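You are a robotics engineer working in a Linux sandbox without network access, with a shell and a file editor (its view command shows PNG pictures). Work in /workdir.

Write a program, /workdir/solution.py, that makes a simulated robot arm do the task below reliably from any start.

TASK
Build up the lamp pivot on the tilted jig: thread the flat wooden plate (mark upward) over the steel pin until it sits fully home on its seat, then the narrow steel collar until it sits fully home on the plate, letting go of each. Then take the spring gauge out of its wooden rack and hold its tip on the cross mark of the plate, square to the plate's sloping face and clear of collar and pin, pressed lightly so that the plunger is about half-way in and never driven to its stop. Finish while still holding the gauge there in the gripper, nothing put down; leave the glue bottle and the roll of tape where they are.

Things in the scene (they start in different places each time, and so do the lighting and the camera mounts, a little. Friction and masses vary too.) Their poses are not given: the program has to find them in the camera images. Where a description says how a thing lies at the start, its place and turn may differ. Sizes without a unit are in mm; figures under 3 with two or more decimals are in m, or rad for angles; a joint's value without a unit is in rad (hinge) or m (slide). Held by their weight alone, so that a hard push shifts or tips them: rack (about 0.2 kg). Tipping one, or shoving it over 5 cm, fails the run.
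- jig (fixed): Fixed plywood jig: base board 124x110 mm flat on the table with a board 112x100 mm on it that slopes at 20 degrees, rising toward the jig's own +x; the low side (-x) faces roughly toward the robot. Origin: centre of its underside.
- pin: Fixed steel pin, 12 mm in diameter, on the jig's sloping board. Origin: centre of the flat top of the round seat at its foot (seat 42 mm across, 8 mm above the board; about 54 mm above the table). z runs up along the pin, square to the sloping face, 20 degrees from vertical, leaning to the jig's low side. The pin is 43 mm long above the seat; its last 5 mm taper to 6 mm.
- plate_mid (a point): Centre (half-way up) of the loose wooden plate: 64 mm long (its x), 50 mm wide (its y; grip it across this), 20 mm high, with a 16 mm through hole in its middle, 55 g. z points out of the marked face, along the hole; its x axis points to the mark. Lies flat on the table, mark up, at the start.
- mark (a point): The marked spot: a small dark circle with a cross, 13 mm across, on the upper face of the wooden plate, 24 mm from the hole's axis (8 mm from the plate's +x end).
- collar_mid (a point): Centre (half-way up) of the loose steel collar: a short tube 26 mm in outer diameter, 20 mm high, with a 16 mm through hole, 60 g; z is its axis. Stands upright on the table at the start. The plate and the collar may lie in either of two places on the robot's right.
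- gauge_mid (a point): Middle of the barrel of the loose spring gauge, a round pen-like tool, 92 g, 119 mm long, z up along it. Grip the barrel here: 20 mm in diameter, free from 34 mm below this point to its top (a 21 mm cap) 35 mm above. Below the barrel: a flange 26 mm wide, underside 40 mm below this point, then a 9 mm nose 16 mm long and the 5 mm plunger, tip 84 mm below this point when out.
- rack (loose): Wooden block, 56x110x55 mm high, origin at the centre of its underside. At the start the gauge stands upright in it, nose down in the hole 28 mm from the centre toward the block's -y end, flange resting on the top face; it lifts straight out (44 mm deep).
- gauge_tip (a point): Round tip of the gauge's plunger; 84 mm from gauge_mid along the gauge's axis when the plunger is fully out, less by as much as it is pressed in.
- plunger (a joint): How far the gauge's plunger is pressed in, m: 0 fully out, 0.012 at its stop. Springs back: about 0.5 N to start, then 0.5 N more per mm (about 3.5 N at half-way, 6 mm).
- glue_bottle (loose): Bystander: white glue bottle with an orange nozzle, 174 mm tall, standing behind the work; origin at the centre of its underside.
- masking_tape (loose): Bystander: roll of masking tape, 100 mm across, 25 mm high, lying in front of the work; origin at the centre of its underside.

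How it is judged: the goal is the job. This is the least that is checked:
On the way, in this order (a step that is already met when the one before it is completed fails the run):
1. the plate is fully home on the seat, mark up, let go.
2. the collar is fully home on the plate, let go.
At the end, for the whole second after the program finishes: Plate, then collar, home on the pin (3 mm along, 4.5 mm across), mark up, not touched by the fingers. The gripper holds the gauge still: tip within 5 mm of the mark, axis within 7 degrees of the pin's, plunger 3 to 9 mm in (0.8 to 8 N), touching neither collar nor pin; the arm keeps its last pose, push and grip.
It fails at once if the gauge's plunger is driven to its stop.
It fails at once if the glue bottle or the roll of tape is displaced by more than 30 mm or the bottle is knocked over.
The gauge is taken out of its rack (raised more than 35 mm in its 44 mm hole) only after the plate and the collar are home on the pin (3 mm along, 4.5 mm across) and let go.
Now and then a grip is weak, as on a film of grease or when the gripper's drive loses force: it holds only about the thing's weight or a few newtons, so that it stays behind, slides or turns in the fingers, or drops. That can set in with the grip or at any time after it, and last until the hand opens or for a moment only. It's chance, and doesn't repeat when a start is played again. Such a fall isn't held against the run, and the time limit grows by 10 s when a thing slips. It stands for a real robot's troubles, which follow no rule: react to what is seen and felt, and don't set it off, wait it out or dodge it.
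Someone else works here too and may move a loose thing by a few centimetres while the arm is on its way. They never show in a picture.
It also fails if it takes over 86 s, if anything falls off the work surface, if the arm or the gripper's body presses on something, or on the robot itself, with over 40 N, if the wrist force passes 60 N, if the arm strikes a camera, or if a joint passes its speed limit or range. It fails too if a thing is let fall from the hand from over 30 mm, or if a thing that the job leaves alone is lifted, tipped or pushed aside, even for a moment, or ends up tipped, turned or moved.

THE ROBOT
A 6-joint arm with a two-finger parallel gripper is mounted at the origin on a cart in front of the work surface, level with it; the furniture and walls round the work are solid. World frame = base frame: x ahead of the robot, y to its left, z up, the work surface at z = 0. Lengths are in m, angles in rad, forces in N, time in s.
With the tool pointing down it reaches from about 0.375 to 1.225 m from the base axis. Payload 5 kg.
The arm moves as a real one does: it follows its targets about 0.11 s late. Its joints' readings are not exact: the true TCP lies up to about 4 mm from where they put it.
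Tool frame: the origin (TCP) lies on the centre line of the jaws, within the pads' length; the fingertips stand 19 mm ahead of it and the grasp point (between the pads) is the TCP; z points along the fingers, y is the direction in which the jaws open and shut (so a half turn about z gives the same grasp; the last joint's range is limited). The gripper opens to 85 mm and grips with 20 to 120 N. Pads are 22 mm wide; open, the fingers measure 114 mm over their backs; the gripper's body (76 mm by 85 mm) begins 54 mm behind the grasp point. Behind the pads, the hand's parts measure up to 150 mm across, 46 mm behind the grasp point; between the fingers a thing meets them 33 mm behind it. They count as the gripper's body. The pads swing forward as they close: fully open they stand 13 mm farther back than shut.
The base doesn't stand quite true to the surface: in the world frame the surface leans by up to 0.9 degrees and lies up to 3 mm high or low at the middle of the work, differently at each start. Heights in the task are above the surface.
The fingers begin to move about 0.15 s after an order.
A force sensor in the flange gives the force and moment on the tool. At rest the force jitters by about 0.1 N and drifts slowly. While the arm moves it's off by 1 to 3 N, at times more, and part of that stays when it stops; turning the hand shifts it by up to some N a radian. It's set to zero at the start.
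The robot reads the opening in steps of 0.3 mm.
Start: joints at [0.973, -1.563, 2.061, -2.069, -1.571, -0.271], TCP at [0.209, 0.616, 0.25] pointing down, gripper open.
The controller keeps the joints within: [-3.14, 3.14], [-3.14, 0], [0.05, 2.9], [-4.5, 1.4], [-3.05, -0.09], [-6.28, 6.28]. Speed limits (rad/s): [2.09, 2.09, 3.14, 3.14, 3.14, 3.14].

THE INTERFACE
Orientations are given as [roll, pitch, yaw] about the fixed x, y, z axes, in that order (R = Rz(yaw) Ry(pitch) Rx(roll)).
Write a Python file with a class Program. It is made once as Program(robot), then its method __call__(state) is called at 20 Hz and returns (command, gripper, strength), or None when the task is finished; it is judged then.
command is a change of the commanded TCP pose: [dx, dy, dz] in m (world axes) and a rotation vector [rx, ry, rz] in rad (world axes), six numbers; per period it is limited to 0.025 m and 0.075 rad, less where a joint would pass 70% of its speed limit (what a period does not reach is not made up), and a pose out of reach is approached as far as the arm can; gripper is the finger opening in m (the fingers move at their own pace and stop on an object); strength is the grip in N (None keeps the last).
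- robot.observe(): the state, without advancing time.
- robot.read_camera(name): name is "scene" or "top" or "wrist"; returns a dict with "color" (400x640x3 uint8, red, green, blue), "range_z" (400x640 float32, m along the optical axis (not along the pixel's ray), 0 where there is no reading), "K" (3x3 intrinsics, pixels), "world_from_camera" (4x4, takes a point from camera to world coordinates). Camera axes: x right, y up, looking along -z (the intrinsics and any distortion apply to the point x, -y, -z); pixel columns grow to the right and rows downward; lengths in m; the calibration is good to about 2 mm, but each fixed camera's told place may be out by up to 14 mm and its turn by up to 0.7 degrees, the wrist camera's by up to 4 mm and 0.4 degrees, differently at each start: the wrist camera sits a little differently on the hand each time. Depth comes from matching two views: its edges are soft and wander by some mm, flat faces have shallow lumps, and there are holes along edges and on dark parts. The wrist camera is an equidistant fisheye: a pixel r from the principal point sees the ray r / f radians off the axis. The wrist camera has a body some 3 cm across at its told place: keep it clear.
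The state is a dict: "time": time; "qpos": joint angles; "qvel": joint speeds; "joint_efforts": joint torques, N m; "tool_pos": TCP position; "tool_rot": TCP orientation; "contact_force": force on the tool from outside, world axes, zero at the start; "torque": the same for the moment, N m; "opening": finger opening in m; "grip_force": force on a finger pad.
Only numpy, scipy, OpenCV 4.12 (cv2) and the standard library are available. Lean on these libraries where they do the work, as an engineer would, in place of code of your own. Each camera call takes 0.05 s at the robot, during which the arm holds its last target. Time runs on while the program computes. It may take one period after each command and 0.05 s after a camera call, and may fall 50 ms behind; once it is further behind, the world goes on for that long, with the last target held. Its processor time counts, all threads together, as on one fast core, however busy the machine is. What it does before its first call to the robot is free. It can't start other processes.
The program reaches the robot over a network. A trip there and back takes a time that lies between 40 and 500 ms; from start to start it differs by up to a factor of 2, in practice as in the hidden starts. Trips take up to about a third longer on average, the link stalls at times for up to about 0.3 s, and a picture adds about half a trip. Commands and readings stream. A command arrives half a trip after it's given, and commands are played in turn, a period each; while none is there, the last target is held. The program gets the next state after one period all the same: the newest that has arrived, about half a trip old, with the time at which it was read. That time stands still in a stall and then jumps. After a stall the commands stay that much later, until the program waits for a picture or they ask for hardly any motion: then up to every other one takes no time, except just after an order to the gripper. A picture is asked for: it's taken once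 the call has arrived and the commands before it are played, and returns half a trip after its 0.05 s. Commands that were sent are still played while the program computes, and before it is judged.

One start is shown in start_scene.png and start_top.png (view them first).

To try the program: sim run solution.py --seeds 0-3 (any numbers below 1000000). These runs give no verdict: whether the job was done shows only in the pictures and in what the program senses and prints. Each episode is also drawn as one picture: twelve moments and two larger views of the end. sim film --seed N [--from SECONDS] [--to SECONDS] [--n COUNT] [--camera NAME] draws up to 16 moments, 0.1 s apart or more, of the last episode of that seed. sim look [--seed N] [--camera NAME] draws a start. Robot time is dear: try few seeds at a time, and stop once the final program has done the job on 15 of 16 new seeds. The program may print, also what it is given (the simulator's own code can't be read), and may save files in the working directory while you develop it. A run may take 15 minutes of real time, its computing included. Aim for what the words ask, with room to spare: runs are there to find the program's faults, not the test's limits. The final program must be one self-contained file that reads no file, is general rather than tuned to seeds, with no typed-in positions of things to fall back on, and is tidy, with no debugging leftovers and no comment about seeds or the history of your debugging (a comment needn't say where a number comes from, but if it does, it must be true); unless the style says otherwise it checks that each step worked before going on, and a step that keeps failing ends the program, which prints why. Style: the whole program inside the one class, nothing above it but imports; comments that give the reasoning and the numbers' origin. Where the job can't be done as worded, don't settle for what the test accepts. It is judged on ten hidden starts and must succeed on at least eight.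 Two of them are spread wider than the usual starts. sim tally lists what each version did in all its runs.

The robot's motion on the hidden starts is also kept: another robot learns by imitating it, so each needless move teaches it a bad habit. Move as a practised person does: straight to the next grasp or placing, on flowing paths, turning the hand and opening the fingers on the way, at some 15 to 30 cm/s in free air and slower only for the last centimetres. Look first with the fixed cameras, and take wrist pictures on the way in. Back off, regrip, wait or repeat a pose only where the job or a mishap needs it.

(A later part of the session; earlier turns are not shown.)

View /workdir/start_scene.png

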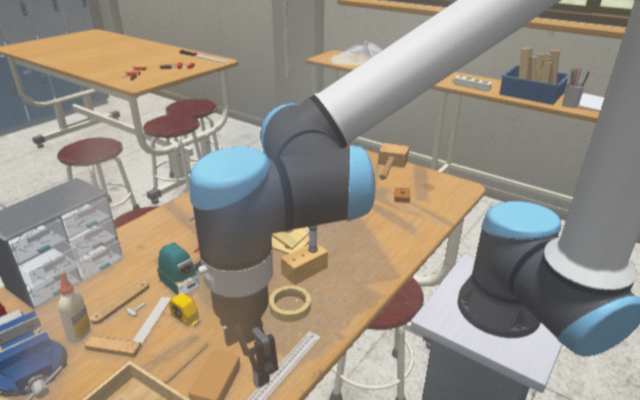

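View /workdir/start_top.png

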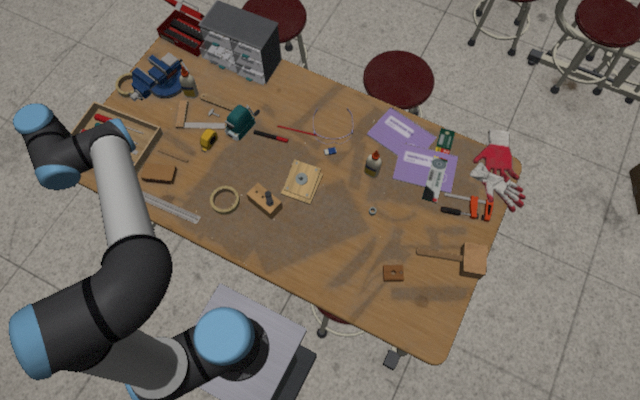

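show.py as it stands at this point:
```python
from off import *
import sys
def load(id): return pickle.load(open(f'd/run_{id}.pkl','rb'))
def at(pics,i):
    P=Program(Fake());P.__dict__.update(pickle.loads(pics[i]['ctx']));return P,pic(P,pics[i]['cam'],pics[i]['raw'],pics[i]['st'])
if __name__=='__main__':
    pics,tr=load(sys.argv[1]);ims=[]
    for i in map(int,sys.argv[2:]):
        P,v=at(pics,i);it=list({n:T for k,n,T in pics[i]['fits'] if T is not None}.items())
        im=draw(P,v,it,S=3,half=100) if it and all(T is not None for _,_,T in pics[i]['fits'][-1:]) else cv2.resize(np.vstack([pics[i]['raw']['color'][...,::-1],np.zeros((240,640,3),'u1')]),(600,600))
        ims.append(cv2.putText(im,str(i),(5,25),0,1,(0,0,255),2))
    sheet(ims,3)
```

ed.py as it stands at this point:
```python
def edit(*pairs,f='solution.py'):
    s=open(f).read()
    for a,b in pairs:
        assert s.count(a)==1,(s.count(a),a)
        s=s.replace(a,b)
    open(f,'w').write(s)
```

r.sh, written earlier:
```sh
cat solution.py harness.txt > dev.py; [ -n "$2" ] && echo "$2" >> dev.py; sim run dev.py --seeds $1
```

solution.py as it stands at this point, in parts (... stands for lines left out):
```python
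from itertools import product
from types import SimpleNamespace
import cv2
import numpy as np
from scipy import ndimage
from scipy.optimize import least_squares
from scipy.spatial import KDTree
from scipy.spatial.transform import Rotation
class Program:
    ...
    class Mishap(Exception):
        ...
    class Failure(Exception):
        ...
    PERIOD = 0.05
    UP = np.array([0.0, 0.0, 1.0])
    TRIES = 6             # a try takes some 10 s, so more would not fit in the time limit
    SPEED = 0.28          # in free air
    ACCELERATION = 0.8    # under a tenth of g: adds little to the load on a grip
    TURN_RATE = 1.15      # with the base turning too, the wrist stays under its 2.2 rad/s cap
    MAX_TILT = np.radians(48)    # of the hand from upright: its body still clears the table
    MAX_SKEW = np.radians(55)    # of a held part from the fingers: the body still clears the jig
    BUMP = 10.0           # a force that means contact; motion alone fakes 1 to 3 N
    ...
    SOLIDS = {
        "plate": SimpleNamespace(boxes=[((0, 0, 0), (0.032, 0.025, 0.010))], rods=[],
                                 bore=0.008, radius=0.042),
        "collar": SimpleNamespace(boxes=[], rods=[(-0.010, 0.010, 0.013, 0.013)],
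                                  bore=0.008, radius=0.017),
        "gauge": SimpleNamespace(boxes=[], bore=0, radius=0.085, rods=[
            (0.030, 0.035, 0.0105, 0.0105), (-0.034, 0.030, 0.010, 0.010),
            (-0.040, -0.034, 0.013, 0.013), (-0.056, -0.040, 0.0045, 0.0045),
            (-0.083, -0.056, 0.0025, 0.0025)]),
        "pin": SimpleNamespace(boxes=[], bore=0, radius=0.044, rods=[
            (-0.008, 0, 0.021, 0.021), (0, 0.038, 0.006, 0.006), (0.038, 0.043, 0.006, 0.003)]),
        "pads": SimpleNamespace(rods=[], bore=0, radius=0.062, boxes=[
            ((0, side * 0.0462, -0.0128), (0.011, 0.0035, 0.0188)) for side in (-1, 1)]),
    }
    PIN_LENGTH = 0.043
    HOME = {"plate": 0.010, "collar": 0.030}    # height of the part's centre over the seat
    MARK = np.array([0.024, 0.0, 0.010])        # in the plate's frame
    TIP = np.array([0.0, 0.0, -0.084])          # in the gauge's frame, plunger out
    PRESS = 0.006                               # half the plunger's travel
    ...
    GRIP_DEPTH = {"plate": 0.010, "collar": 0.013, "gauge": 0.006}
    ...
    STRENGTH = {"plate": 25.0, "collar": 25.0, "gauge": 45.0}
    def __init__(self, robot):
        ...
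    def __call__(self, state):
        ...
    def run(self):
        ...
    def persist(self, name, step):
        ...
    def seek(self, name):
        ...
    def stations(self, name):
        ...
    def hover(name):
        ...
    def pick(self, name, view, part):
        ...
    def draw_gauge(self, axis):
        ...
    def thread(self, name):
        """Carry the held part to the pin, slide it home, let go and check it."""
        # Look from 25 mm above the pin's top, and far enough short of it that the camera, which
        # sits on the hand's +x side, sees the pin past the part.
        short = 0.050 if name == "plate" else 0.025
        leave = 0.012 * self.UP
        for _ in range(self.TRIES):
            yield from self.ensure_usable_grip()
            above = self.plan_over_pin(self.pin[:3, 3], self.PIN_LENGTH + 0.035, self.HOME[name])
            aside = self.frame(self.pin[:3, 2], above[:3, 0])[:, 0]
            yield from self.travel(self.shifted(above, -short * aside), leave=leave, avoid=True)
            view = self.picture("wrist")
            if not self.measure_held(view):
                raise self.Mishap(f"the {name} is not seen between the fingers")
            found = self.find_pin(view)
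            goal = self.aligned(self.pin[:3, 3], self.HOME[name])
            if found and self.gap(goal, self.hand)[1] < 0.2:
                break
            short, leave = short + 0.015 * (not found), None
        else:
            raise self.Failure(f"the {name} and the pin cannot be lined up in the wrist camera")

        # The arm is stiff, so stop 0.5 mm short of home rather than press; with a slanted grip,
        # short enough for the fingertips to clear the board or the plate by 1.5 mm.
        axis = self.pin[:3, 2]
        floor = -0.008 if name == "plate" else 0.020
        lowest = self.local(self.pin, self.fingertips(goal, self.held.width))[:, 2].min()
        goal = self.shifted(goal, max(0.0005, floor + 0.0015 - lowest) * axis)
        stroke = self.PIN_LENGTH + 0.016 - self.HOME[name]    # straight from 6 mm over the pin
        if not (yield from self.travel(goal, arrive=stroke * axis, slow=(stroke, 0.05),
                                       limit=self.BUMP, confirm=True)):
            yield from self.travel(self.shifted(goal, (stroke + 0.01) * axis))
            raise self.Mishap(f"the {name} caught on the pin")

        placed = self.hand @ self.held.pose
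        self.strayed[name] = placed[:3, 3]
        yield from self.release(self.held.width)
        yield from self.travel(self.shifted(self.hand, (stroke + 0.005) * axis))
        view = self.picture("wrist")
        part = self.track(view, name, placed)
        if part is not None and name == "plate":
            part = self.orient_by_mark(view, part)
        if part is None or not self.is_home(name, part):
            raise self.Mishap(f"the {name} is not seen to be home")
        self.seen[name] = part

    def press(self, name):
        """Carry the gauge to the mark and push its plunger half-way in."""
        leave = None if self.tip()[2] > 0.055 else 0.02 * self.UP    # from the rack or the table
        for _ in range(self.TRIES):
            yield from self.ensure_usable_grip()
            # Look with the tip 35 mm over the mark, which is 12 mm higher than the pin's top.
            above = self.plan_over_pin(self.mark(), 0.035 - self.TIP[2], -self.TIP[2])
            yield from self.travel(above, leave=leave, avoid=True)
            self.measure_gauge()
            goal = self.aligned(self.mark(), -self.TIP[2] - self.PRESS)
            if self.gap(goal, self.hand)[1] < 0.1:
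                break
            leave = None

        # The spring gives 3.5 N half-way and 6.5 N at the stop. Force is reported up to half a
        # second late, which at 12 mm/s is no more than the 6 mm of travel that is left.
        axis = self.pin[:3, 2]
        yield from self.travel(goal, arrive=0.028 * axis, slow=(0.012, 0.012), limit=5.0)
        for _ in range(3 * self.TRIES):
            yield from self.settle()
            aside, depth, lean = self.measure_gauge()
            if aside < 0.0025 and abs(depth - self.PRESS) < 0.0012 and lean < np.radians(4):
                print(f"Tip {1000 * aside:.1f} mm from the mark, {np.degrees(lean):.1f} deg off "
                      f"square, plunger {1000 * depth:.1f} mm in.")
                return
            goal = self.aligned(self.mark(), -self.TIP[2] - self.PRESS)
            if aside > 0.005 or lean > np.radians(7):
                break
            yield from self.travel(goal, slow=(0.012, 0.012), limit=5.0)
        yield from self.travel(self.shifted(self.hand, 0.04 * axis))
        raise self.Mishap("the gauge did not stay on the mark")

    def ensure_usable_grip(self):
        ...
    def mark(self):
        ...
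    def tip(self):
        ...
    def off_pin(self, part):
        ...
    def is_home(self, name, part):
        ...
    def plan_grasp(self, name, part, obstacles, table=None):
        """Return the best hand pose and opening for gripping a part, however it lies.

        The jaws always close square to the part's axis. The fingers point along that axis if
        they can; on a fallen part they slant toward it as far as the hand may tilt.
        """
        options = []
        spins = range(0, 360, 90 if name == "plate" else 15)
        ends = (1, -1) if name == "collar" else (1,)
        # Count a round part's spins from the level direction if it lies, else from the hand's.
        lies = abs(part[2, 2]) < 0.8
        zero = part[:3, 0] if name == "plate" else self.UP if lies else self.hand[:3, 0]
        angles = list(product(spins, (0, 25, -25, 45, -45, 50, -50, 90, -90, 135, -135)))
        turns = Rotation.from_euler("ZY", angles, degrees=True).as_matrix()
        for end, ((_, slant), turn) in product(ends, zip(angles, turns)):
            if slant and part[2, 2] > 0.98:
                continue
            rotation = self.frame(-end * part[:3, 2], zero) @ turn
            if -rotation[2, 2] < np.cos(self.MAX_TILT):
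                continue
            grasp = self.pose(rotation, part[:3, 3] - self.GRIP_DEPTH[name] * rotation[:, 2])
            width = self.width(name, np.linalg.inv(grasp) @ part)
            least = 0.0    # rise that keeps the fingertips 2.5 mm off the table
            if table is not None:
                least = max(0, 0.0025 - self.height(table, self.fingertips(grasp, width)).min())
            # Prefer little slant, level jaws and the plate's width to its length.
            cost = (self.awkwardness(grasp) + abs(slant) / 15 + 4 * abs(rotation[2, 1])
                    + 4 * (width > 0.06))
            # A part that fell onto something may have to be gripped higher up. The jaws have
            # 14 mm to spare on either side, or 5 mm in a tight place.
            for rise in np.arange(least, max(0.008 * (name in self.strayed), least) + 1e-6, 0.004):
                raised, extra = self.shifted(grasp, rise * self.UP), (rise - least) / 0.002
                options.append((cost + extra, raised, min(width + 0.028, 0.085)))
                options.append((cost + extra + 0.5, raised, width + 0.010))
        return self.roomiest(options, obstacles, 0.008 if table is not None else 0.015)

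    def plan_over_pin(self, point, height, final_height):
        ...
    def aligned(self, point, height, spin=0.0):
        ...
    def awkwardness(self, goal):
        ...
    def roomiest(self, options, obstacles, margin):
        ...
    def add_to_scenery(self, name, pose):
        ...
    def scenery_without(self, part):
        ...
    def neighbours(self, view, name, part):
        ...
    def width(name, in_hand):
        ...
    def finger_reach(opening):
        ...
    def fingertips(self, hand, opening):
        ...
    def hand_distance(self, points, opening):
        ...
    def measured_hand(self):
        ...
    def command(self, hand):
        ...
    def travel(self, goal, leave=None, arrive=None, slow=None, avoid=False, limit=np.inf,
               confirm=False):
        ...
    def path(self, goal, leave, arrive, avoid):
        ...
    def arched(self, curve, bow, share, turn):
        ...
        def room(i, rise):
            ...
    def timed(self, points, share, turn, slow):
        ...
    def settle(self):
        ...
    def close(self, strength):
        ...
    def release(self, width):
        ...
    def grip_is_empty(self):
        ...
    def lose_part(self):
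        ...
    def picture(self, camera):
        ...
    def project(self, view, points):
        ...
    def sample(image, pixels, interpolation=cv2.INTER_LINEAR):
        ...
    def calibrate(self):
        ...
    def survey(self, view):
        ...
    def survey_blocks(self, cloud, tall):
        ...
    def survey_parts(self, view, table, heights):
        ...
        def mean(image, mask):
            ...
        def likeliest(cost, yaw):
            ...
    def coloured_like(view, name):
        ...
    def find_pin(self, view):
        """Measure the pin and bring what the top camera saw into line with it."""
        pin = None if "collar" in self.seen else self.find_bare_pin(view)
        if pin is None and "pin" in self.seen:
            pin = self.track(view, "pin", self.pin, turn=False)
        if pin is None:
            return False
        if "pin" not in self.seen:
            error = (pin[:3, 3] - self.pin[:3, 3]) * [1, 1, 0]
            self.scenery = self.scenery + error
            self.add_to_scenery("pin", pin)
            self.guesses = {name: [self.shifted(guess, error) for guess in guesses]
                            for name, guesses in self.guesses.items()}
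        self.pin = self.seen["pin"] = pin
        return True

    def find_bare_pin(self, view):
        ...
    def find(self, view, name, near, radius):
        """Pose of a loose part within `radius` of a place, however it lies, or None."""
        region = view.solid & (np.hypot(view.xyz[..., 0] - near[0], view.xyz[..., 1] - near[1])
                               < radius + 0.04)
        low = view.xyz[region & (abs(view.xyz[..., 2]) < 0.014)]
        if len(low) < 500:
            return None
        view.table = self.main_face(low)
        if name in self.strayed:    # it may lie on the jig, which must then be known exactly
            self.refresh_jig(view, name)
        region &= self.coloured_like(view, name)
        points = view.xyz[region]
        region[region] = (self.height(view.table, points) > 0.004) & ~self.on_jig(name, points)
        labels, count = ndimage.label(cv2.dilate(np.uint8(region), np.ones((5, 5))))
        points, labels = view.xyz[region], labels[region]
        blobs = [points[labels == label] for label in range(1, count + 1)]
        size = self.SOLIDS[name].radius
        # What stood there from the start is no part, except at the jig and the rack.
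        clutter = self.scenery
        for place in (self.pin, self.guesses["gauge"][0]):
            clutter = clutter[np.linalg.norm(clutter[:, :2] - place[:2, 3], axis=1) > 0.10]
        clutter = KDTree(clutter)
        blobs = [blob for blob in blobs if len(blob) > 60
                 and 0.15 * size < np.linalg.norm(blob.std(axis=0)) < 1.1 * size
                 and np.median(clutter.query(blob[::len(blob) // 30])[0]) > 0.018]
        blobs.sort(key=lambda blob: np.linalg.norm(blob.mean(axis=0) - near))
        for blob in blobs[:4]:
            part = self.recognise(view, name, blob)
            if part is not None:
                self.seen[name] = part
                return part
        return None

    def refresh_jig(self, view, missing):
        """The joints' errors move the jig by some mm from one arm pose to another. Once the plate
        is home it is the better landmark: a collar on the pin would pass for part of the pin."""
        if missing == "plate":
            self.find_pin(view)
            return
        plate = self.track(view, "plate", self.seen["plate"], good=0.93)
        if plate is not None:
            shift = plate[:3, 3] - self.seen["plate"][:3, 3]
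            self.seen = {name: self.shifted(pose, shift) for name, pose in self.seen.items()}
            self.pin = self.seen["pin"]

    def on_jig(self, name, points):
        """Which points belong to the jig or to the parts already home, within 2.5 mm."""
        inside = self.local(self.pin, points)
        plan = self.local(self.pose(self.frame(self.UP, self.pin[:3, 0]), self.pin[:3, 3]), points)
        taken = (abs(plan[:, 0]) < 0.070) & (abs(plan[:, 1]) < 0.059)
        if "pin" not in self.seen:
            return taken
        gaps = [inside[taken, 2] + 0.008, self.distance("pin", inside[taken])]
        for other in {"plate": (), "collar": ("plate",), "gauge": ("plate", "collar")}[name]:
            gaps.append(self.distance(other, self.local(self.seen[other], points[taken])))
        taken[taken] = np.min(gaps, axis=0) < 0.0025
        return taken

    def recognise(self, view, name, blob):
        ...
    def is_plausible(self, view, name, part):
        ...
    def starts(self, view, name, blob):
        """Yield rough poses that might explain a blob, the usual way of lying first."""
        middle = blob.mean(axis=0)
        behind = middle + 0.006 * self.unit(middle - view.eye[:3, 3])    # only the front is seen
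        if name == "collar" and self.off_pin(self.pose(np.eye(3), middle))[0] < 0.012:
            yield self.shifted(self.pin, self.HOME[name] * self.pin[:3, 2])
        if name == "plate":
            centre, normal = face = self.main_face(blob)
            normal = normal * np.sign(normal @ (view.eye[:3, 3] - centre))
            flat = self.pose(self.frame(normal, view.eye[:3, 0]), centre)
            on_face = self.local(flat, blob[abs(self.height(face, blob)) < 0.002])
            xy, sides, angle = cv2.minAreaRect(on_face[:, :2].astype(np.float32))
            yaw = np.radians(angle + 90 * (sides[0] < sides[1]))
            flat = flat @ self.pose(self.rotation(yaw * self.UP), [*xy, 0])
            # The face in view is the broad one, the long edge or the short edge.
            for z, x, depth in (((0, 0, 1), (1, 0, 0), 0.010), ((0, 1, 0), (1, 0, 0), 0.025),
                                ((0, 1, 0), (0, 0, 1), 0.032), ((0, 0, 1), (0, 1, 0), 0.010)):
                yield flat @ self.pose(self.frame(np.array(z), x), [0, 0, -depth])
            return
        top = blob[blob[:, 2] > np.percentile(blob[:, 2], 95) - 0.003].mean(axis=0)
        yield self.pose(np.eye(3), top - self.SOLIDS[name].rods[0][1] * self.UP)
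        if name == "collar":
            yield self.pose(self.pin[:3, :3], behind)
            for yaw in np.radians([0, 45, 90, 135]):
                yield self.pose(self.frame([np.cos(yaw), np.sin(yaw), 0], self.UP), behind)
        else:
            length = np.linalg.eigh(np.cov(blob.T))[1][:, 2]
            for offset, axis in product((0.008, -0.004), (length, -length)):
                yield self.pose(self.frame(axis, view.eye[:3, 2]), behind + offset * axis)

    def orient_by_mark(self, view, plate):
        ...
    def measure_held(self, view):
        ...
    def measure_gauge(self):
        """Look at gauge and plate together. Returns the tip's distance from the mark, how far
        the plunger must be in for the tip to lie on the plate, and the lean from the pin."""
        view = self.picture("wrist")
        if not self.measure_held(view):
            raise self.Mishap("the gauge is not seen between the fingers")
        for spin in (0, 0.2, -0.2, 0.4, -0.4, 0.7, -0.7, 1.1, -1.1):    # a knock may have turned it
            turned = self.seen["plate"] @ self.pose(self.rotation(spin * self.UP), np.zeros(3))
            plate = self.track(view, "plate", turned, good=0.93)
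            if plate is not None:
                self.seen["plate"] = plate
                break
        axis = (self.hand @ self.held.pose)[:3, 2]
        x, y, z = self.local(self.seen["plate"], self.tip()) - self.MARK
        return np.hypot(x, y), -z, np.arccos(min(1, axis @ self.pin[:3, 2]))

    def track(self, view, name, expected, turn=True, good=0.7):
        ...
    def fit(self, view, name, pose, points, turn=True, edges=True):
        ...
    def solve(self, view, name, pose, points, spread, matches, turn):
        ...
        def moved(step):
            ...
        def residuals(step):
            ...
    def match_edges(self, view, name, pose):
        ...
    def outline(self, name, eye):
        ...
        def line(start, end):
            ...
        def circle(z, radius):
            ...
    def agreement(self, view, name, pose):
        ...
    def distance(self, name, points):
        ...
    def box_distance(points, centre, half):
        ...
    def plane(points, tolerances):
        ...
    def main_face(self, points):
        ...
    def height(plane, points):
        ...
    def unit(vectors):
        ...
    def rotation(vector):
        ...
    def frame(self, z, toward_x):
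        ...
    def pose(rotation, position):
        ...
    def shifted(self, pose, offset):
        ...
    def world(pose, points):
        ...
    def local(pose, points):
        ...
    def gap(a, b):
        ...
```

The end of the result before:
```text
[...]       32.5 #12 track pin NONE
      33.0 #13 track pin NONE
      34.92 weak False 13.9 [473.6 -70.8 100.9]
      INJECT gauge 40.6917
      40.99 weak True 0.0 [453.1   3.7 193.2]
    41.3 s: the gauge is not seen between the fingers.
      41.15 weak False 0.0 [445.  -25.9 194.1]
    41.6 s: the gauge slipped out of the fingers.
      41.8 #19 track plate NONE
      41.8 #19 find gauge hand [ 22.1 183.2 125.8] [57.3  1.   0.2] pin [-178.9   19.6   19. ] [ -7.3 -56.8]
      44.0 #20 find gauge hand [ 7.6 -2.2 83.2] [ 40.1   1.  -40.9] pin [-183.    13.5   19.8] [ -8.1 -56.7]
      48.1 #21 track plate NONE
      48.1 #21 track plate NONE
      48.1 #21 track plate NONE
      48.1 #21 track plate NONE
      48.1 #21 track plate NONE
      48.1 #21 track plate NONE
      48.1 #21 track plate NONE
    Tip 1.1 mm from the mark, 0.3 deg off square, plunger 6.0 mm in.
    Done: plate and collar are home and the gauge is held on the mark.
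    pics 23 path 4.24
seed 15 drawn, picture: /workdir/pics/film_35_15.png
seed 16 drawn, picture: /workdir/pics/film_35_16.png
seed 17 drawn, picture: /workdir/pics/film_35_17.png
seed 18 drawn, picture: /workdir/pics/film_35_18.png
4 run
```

```bash
cd /workdir; python3 - <<'E'
from show import *
ims=[]
for id,i,n in (('19195',13,'pin'),('15447',13,'pin'),('15447',14,'pin'),('94466',12,'pin'),('50204',27,'plate'),('94466',21,'plate'),('50204',13,'plate'),('94466',9,'plate'),('50204',28,'plate'),('94466',22,'plate'),('15447',24,'plate'),('19195',23,'plate')):
    pics,tr=load(id);P,v=at(pics,i);T=P.track(v,n,P.seen[n],turn=n!='pin',good=-1)
    print(id,i,n,round(P.agreement(v,n,T),2),P.local(P.seen[n],T[:3,3])*1e3,P.gap(T,P.seen[n])[1],P.local(v.hand,T[:3,3]),[(P.gap(x,P.seen[n])) for k,m,x in pics[i]['fits'] if m==n and x is not None])
    ims.append(draw(P,v,[(n,T)]+[(m,x) for k,m,x in pics[i]['fits'] if m=='gauge'],S=3,half=75))
sheet(ims,4)
E
```

View /workdir/o0.png

```text
19195 13 pin 0.0 [0. 0. 0.] 0.0 [-0.0384  0.0053  0.0865] []
15447 13 pin 0.0 [ 0.7677 -0.0464  2.6975] 0.0 [-0.0385  0.0034  0.0836] []
15447 14 pin 0.0 [ 1.2806 -0.3832  2.2771] 0.0 [-0.0269 -0.0012  0.0935] []
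94466 12 pin 0.0 [2.2434 0.8106 1.963 ] 0.0 [-0.0382  0.0043  0.0843] []
50204 27 plate 0.59 [-1.9573  4.5722 -1.831 ] 0.014457524259504279 [0.1079 0.0015 0.0847] [(np.float64(0.008266701433158682), 1.3913556685110697)]
94466 21 plate 0.33 [ 2.7286 11.9317 -1.2192] 0.07224951873202651 [-0.0747  0.012   0.116 ] [(np.float64(0.005496220551521848), 1.3336652624242284)]
50204 13 plate 0.79 [-0.4428 -0.385   1.5375] 0.16923917852272516 [ 0.0267 -0.0048  0.0857] []
94466 9 plate 0.8 [ 1.2528 -0.5161 -0.1148] 0.04203728733599861 [ 0.0254 -0.0007  0.0806] []
50204 28 plate 0.98 [0.1921 0.2539 0.2189] 0.003781526668733711 [0.0666 0.0207 0.069 ] [(np.float64(0.0003864081253526239), 0.003781526668733711)]
94466 22 plate 1.0 [ 1.1673 -0.2343  0.046 ] 0.029009656617045132 [-0.0486 -0.0203  0.081 ] [(np.float64(0.0011914882245106673), 0.029009656617045132)]
15447 24 plate 0.98 [-0.0127  0.0451 -0.1432] 0.004806509685937254 [ 0.0527 -0.0188  0.0811] [(np.float64(0.0001507155032934005), 0.004806509685937254)]
19195 23 plate 1.0 [ 0.6836  1.6671 -0.2132] 0.037131080327610394 [-0.0392 -0.005   0.0906] [(np.float64(0.0018144204771991413), 0.037131080327610394)]
```

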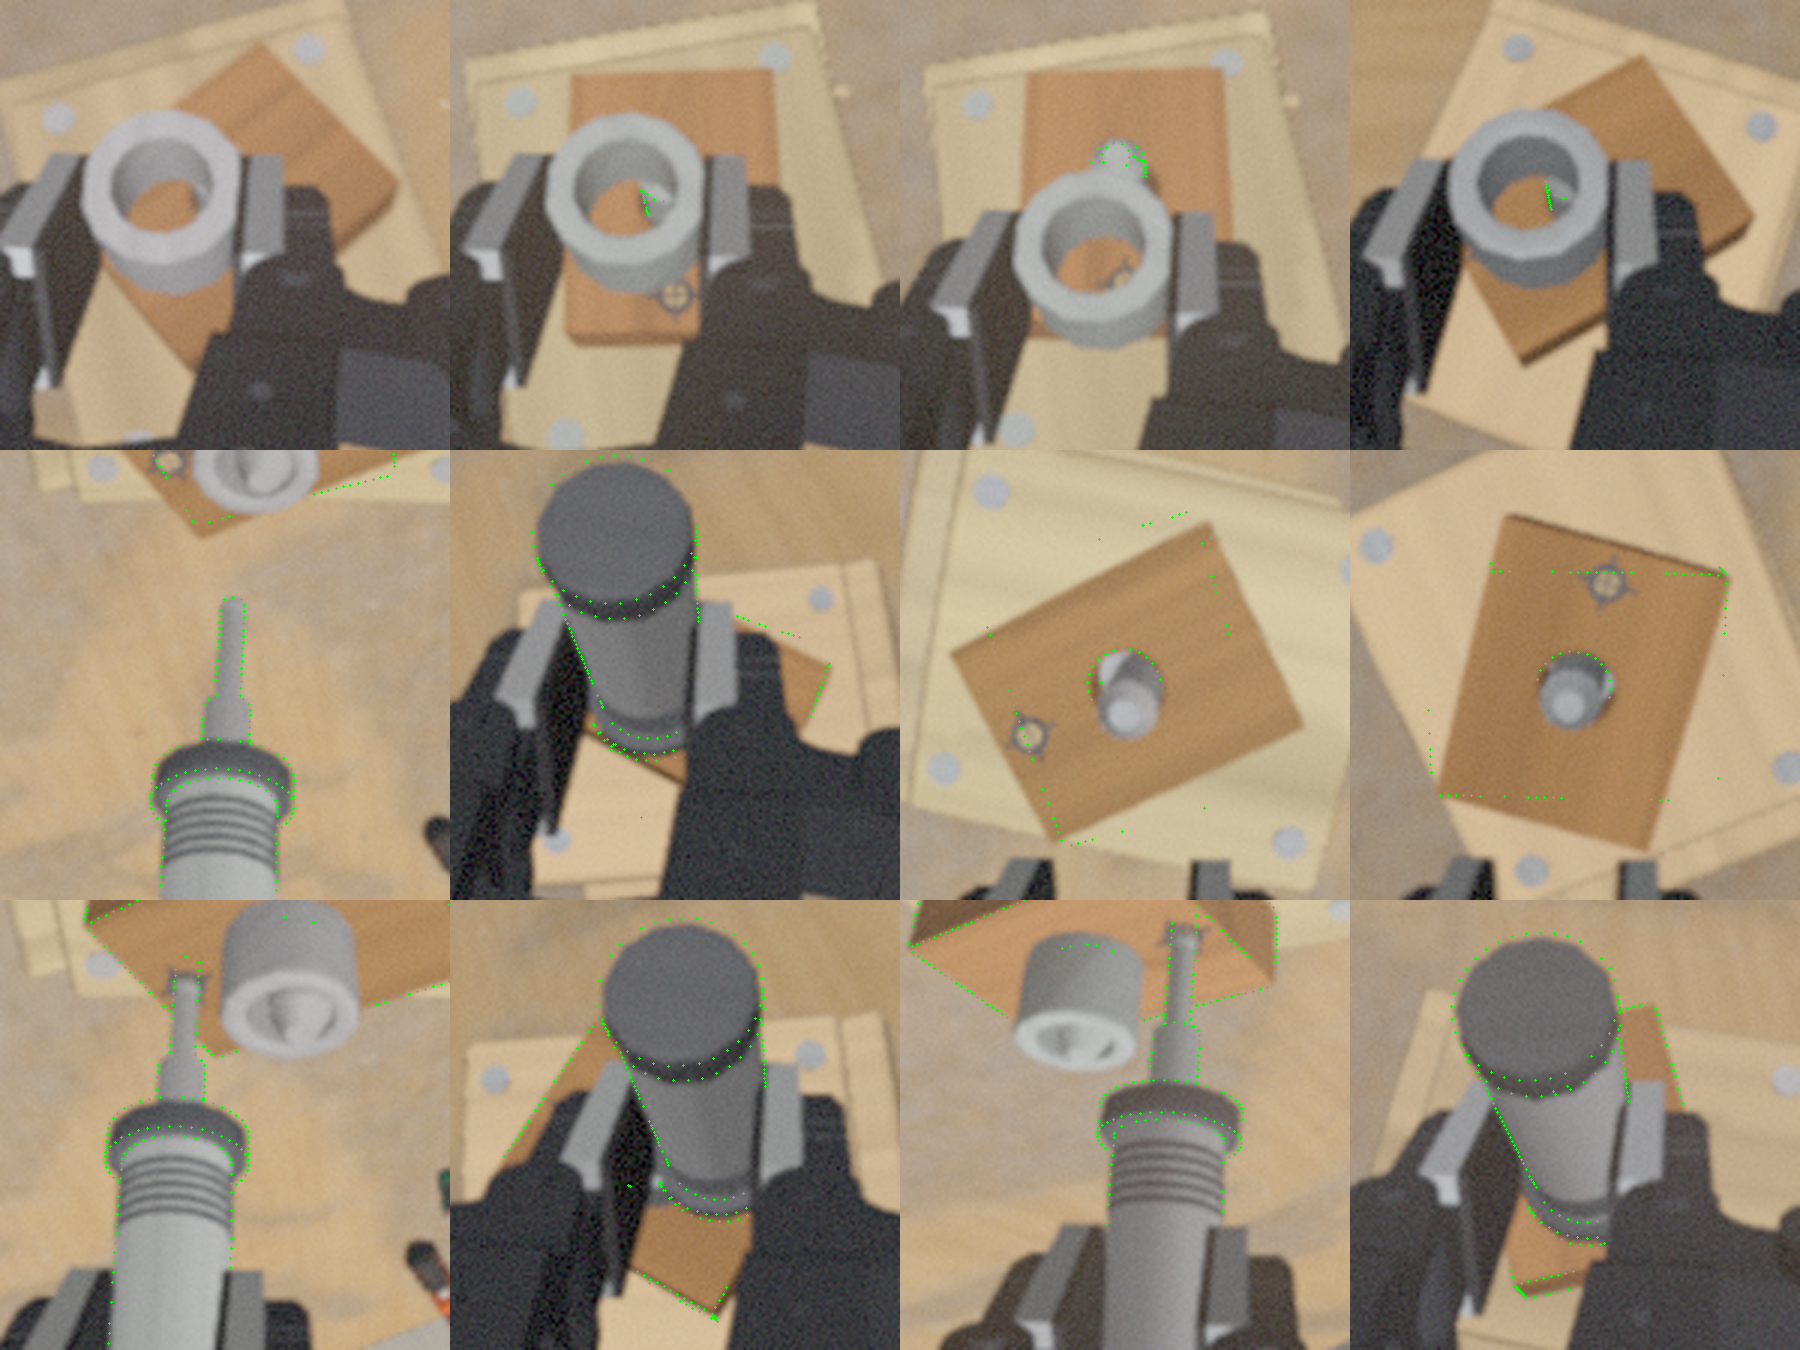

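```bash
cd /workdir; export OMP_NUM_THREADS=1 OPENBLAS_NUM_THREADS=1; python3 - <<'E'
from ed import edit
edit(("""        for spin in (0, 0.2, -0.2, 0.4, -0.4, 0.7, -0.7, 1.1, -1.1):    # a knock may have turned it
            turned = self.seen["plate"] @ self.pose(self.rotation(spin * self.UP), np.zeros(3))
            plate = self.track(view, "plate", turned, good=0.93)
            if plate is not None:
                self.seen["plate"] = plate
                break
""","""        self.follow_plate(view)
"""),
("""        if name in self.strayed:    # it may lie on the jig, which must then be known exactly
            self.refresh_jig(view, name)
""","""        if name in self.strayed:    # it may lie on the jig, which must then be known exactly
            if name == "plate":
                self.find_pin(view)
            else:
                self.follow_plate(view)
"""),
("""        if part is not None and name == "plate":
            part = self.orient""","""        if name == "collar":
            self.follow_plate(view)
        elif part is not None:
            part = self.orient"""),
("short + 0.015 * (not found)","short + 0.025 * (not found)"),
("""            # Prefer little slant, level jaws and the plate's width to its length.
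""","""            # Prefer little slant, level jaws, the plate's width to its length, and a slanted
            # gauge's tip on the camera's side.
            tip_hidden = name == "gauge" and part[:3, 2] @ rotation[:, 0] > 0.2
"""),("+ 4 * (width > 0.06))","+ 4 * (width > 0.06) + 2.5 * tip_hidden)"),
("""                break
            leave = None
""","""                break
            leave = None
        else:
            raise self.Mishap("the gauge keeps turning in the fingers")
"""))
s=open('solution.py').read()
a=s.index("    def refresh_jig");b=s.index("    def on_jig")
s=s[:a]+'''    def follow_plate(self, view):
        """Measure the seated plate anew and shift pin and collar with it. The joints' errors move
        the jig by some mm from one arm pose to another, and a knock may spin the plate."""
        before = self.seen["plate"]
        for spin in sorted(np.radians(np.arange(-75, 91, 15)), key=abs):
            start = before @ self.pose(self.rotation(spin * self.UP), np.zeros(3))
            plate = self.track(view, "plate", start, good=0.93)
            if plate is not None:
                break
        else:
            return
        if self.gap(plate, before)[1] > 0.15:    # spun: the mark may now be at either end
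            marked = self.orient_by_mark(view, plate)
            plate = marked if marked[2, 2] > 0 else plate
        shift = plate[:3, 3] - before[:3, 3]
        self.seen = {name: self.shifted(pose, shift) for name, pose in self.seen.items()}
        self.pin, self.seen["plate"] = self.seen["pin"], plate

'''+s[b:]
open('solution.py','w').write(s)
from show import *
for id,ii in (('50204',(13,14,17,18,27)),('94466',(9,14,15,16,21))):
  pics,tr=load(id)
  for i in ii:
    P,v=at(pics,i);t=time.process_time();P.follow_plate(v);print(id,i,P.local(P.pin,P.mark())*1e3,round(time.process_time()-t,2))
E
awk 'length>100' solution.py; sim run solution.py --seeds 100-107
```

```text
50204 13 [-21.8792 -13.205   19.8964] 0.12
50204 14 [-21.9346 -13.1235  19.8997] 0.11
50204 17 [-21.9743 -13.0712  19.8931] 0.11
50204 18 [-29.6009 -10.081   20.6275] 0.11
50204 27 [-31.6005  -6.7779  20.5285] 0.16
94466 9 [ 16.1177 -15.4107  20.3138] 0.14
94466 14 [ 16.272  -15.0551  20.5937] 0.14
94466 15 [ 14.0323 -15.7983  19.6256] 0.14
94466 16 [ 14.2321 -15.5304  19.6798] 0.15
94466 21 [ 14.8251 -14.856   19.6033] 0.25
seed 100: ran (28.3 s, 0.56 s of it while the program computed)
  peaks (forces smoothed over 0.04 s; joint_speed as a share of its limit): {'wrist_N': 7.54, 'joint_speed': 0.32}
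  printed:
    Tip 0.8 mm from the mark, 0.2 deg off square, plunger 5.9 mm in.
    Done: plate and collar are home and the gauge is held on the mark.
seed 101: ran (27.4 s, 0.44 s of it while the program computed)
  peaks (forces smoothed over 0.04 s; joint_speed as a share of its limit): {'wrist_N': 6.22, 'joint_speed': 0.39}
  printed:
    Tip 0.5 mm from the mark, 0.1 deg off square, plunger 6.1 mm in.
    Done: plate and collar are home and the gauge is held on the mark.
seed 102: ran (27.16 s, 0.55 s of it while the program computed)
  peaks (forces smoothed over 0.04 s; joint_speed as a share of its limit): {'wrist_N': 6.44, 'joint_speed': 0.37}; upsets: ['plate was moved 26 mm at 3.7 s']
  printed:
    Tip 0.4 mm from the mark, 0.1 deg off square, plunger 6.0 mm in.
    Done: plate and collar are home and the gauge is held on the mark.
seed 103: ran (26.27 s, 0.57 s of it while the program computed)
  peaks (forces smoothed over 0.04 s; joint_speed as a share of its limit): {'wrist_N': 7.06, 'joint_speed': 0.47}; upsets: ['plate was moved 18 mm at 3.3 s']
  printed:
    Tip 0.6 mm from the mark, 0.4 deg off square, plunger 6.2 mm in.
    Done: plate and collar are home and the gauge is held on the mark.
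seed 104: ran (25.88 s, 0.53 s of it while the program computed)
  peaks (forces smoothed over 0.04 s; joint_speed as a share of its limit): {'wrist_N': 5.73, 'joint_speed': 0.52}
  printed:
    Tip 0.5 mm from the mark, 0.1 deg off square, plunger 6.0 mm in.
    Done: plate and collar are home and the gauge is held on the mark.
seed 105: ran (31.0 s, 0.35 s of it while the program computed)
  peaks (forces smoothed over 0.04 s; joint_speed as a share of its limit): {'wrist_N': 6.05, 'joint_speed': 0.49}; upsets: ['plate was moved 29 mm at 3.8 s']
  printed:
    24.0 s: the grip on the gauge was weak, so it was put back.
    Tip 0.5 mm from the mark, 0.1 deg off square, plunger 5.9 mm in.
    Done: plate and collar are home and the gauge is held on the mark.
seed 106: ran (33.33 s, 2.57 s of it while the program computed)
  peaks (forces smoothed over 0.04 s; joint_speed as a share of its limit): {'wrist_N': 6.67, 'joint_speed': 0.39}
  printed:
    Tip 0.7 mm from the mark, 0.2 deg off square, plunger 6.0 mm in.
    Done: plate and collar are home and the gauge is held on the mark.
seed 107: ran (27.14 s, 0.43 s of it while the program computed)
  peaks (forces smoothed over 0.04 s; joint_speed as a share of its limit): {'wrist_N': 6.02, 'joint_speed': 0.42}
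  printed:
    Tip 0.8 mm from the mark, 0.4 deg off square, plunger 5.8 mm in.
    Done: plate and collar are home and the gauge is held on the mark.
seed 100 drawn, picture: /workdir/pics/film_43_100.png
seed 101 drawn, picture: /workdir/pics/film_43_101.png
seed 102 drawn, picture: /workdir/pics/film_43_102.png
seed 103 drawn, picture: /workdir/pics/film_43_103.png
seed 104 drawn, picture: /workdir/pics/film_43_104.png
seed 105 drawn, picture: /workdir/pics/film_43_105.png
seed 106 drawn, picture: /workdir/pics/film_43_106.png
seed 107 drawn, picture: /workdir/pics/film_43_107.png
8 run
```

```bash
cd /workdir; python3 - <<'E'
from ed import edit
edit(("""        shift = plate[:3, 3] - before[:3, 3]
        self.seen = {name: self.shifted(pose, shift) for name, pose in self.seen.items()}
        self.pin, self.seen["plate"] = self.seen["pin"], plate
""","""        self.update_jig("plate", plate)

    def update_jig(self, landmark, pose):
        \"\"\"Note a new pose of the pin or the seated plate, and shift the rest along with it.\"\"\"
        shift = pose[:3, 3] - self.seen.get(landmark, pose)[:3, 3]
        self.seen = {name: self.shifted(old, shift) for name, old in self.seen.items()}
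        self.seen[landmark] = pose
        self.pin = self.seen["pin"]
"""),("""        self.pin = self.seen["pin"] = pin
""","""        self.update_jig("pin", pin)
"""),
("""Measure the seated plate anew and shift pin and collar with it. The joints' errors move
        the jig by some mm from one arm pose to another, and a knock may spin the plate.""","""Measure the seated plate anew: the joints' errors move the jig by some mm from one arm
        pose to another, and a knock may spin the plate."""))
E
sh r.sh 106
```

View /workdir/pics/film_43_106.png

```text
seed 106: ran (33.45 s, 2.58 s of it while the program computed)
  peaks (forces smoothed over 0.04 s; joint_speed as a share of its limit): {'wrist_N': 6.12, 'joint_speed': 0.4}
  printed:
    id 26970
      4.6 #2 find plate hand [  4.7 -12.   64.4] [  0.    1.2 -57.3] pin [ -64.1 -159.1  -25.1] [19.4 -1.2]
      8.5 #3 track plate hand [ 0.2  0.  10.2] [ -0.1  -0.1 -57.3] pin [ 15.2 -51.6  77.9] [0.1 0. ]
      11.6 #4 track plate hand [ 1.6 -2.8 60.1] [ -0.2   0.1 -57.3] pin [-2.8  0.2  9.5] [ 0.2 -0. ]
      13.3 #5 find collar hand [-9.5  2.  68.3] [ -0.8  -0.3 -57.3] pin [ -52.7 -267.2  -30.1] [19.5 -0.8]
      16.2 #6 track collar hand [-0.4  0.1 13.1] [  0.3   0.3 -57.3] pin [  7.5 -29.9  77.8] [0.3 0.4]
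      18.4 #7 track collar hand [ 0.3 -2.3 43.3] [  0.7  -0.1 -57.3] pin [-2.2  0.1 29.5] [-0.5  0.2]
      18.4 #7 track plate hand [ 0.1 -2.3 63.1] [  0.4   0.4 -57.3] pin [-2.1  0.   9.7] [0.1 0.2]
      19.8 #8 find gauge NONE
      20.5 #9 find gauge NONE
      22.3 #10 find gauge NONE
      24.7 #11 find gauge NONE
      26.4 #12 find gauge hand [-10.4   2.5 107.3] [ -1.2  -0.5 -57.3] pin [ 10.3 159.6  37.4] [19.5 -1.3]
      28.9 #13 track gauge hand [-0.3  0.1  2. ] [  0.7   0.2 -57.3] pin [ 31.5 158.   94.6] [19.5 -0.6]
      30.2 #14 track gauge hand [-0.4  0.2  1.9] [  0.5   0.4 -57.3] pin [  7.  -16.5 139.3] [ 0.4 -0.2]
      30.2 #14 track plate hand [ 15.1 -10.2 131.7] [  1.    0.4 -57.3] pin [-2.6  0.9  9.8] [0.4 0.2]
      32.0 #15 track gauge hand [-0.3  0.2  2. ] [  0.8   0.4 -57.3] pin [  5.5 -22.3  97.6] [-0.   0.2]
      32.0 #15 track plate hand [20.7 -9.5 90.2] [  0.4   0.9 -57.3] pin [-2.5 -0.1  9.4] [ 0.5 -0.1]
    Tip 0.2 mm from the mark, 0.2 deg off square, plunger 5.9 mm in.
    Done: plate and collar are home and the gauge is held on the mark.
    pics 16 path 3.38
seed 106 drawn, picture: /workdir/pics/film_44_106.png
1 run
```

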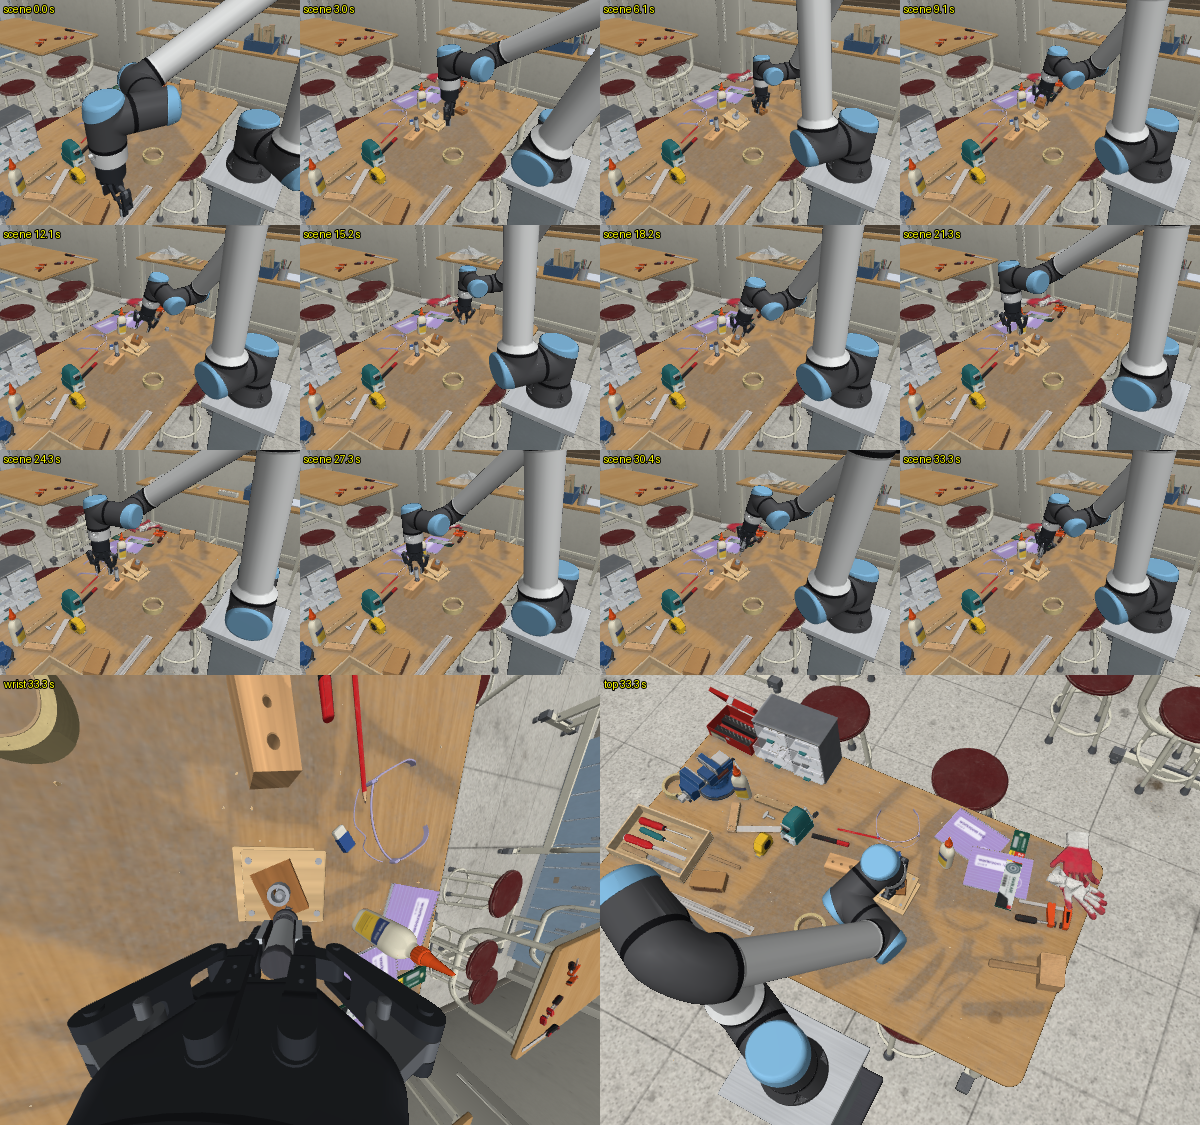

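```bash
cd /workdir; python3 - <<'E'
from show import *
pics,tr=load('26970');ims=[]
for i in (8,12,13):
    P,v=at(pics,i);T0=[x for k,m,x in pics[max(i,12)]['fits'] if m=='gauge'][0]
    o=P.recognise
    def rec(view,n,blob):
        for st in P.starts(view,n,blob):
            T=P.fit(view,n,st,blob);print(i,len(blob),T[:3,3],T[:3,2],np.mean(abs(P.distance(n,P.local(T,blob)))<.002).round(2),round(P.agreement(view,n,T),2),P.match_edges(view,n,T).support.round(2),P.height(view.table,T[:3,3]).round(4))
    P.recognise=rec
    if i<13:P.find(v,'gauge',T0[:3,3],.1)
    ims.append(draw(P,v,[('gauge',T0)],S=5,half=55));rgb=v.rgb
    v.rgb=np.float32(np.dstack([v.solid,v.depth>0,P.coloured_like(v,'gauge')]))*255;ims.append(draw(P,v,[('gauge',T0)],S=5,half=55))
    v.rgb=np.float32(cv2.applyColorMap(np.uint8(v.xyz[...,2]*4000%256),cv2.COLORMAP_TURBO));ims.append(draw(P,v,[('gauge',T0)],S=5,half=55))
sheet(ims,3)
E
```

View /workdir/o0.png

```text
8 699 [0.6126 0.1557 0.0968] [-0.0005 -0.0046  1.    ] 1.0 0.47 0.59 0.095
8 699 [0.6128 0.1561 0.0915] [-0.0074  0.0512 -0.9987] 1.0 0.37 0.26 0.0897
8 699 [0.6126 0.1557 0.1019] [ 0.0051 -0.0087  0.9999] 0.97 0.45 0.51 0.1002
8 699 [0.6129 0.1557 0.0976] [ 0.0089  0.0321 -0.9994] 1.0 0.32 0.31 0.0959
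8 699 [0.6126 0.1557 0.0968] [-0.0008 -0.0072  1.    ] 1.0 0.47 0.58 0.095
12 474 [0.6124 0.1557 0.0934] [-0.0006 -0.0211  0.9998] 0.99 0.71 0.55 0.0916
12 474 [0.6124 0.1557 0.0937] [ 0.0006 -0.0209  0.9998] 0.99 0.69 0.54 0.0919
12 474 [0.6126 0.1561 0.083 ] [-0.0028  0.0388 -0.9992] 0.97 0.47 0.35 0.0812
12 474 [0.6124 0.1557 0.0927] [-0.0013 -0.0226  0.9997] 0.99 0.73 0.54 0.0909
12 474 [0.6126 0.156  0.0883] [-0.0006  0.0432 -0.9991] 0.99 0.43 0.4 0.0865
```

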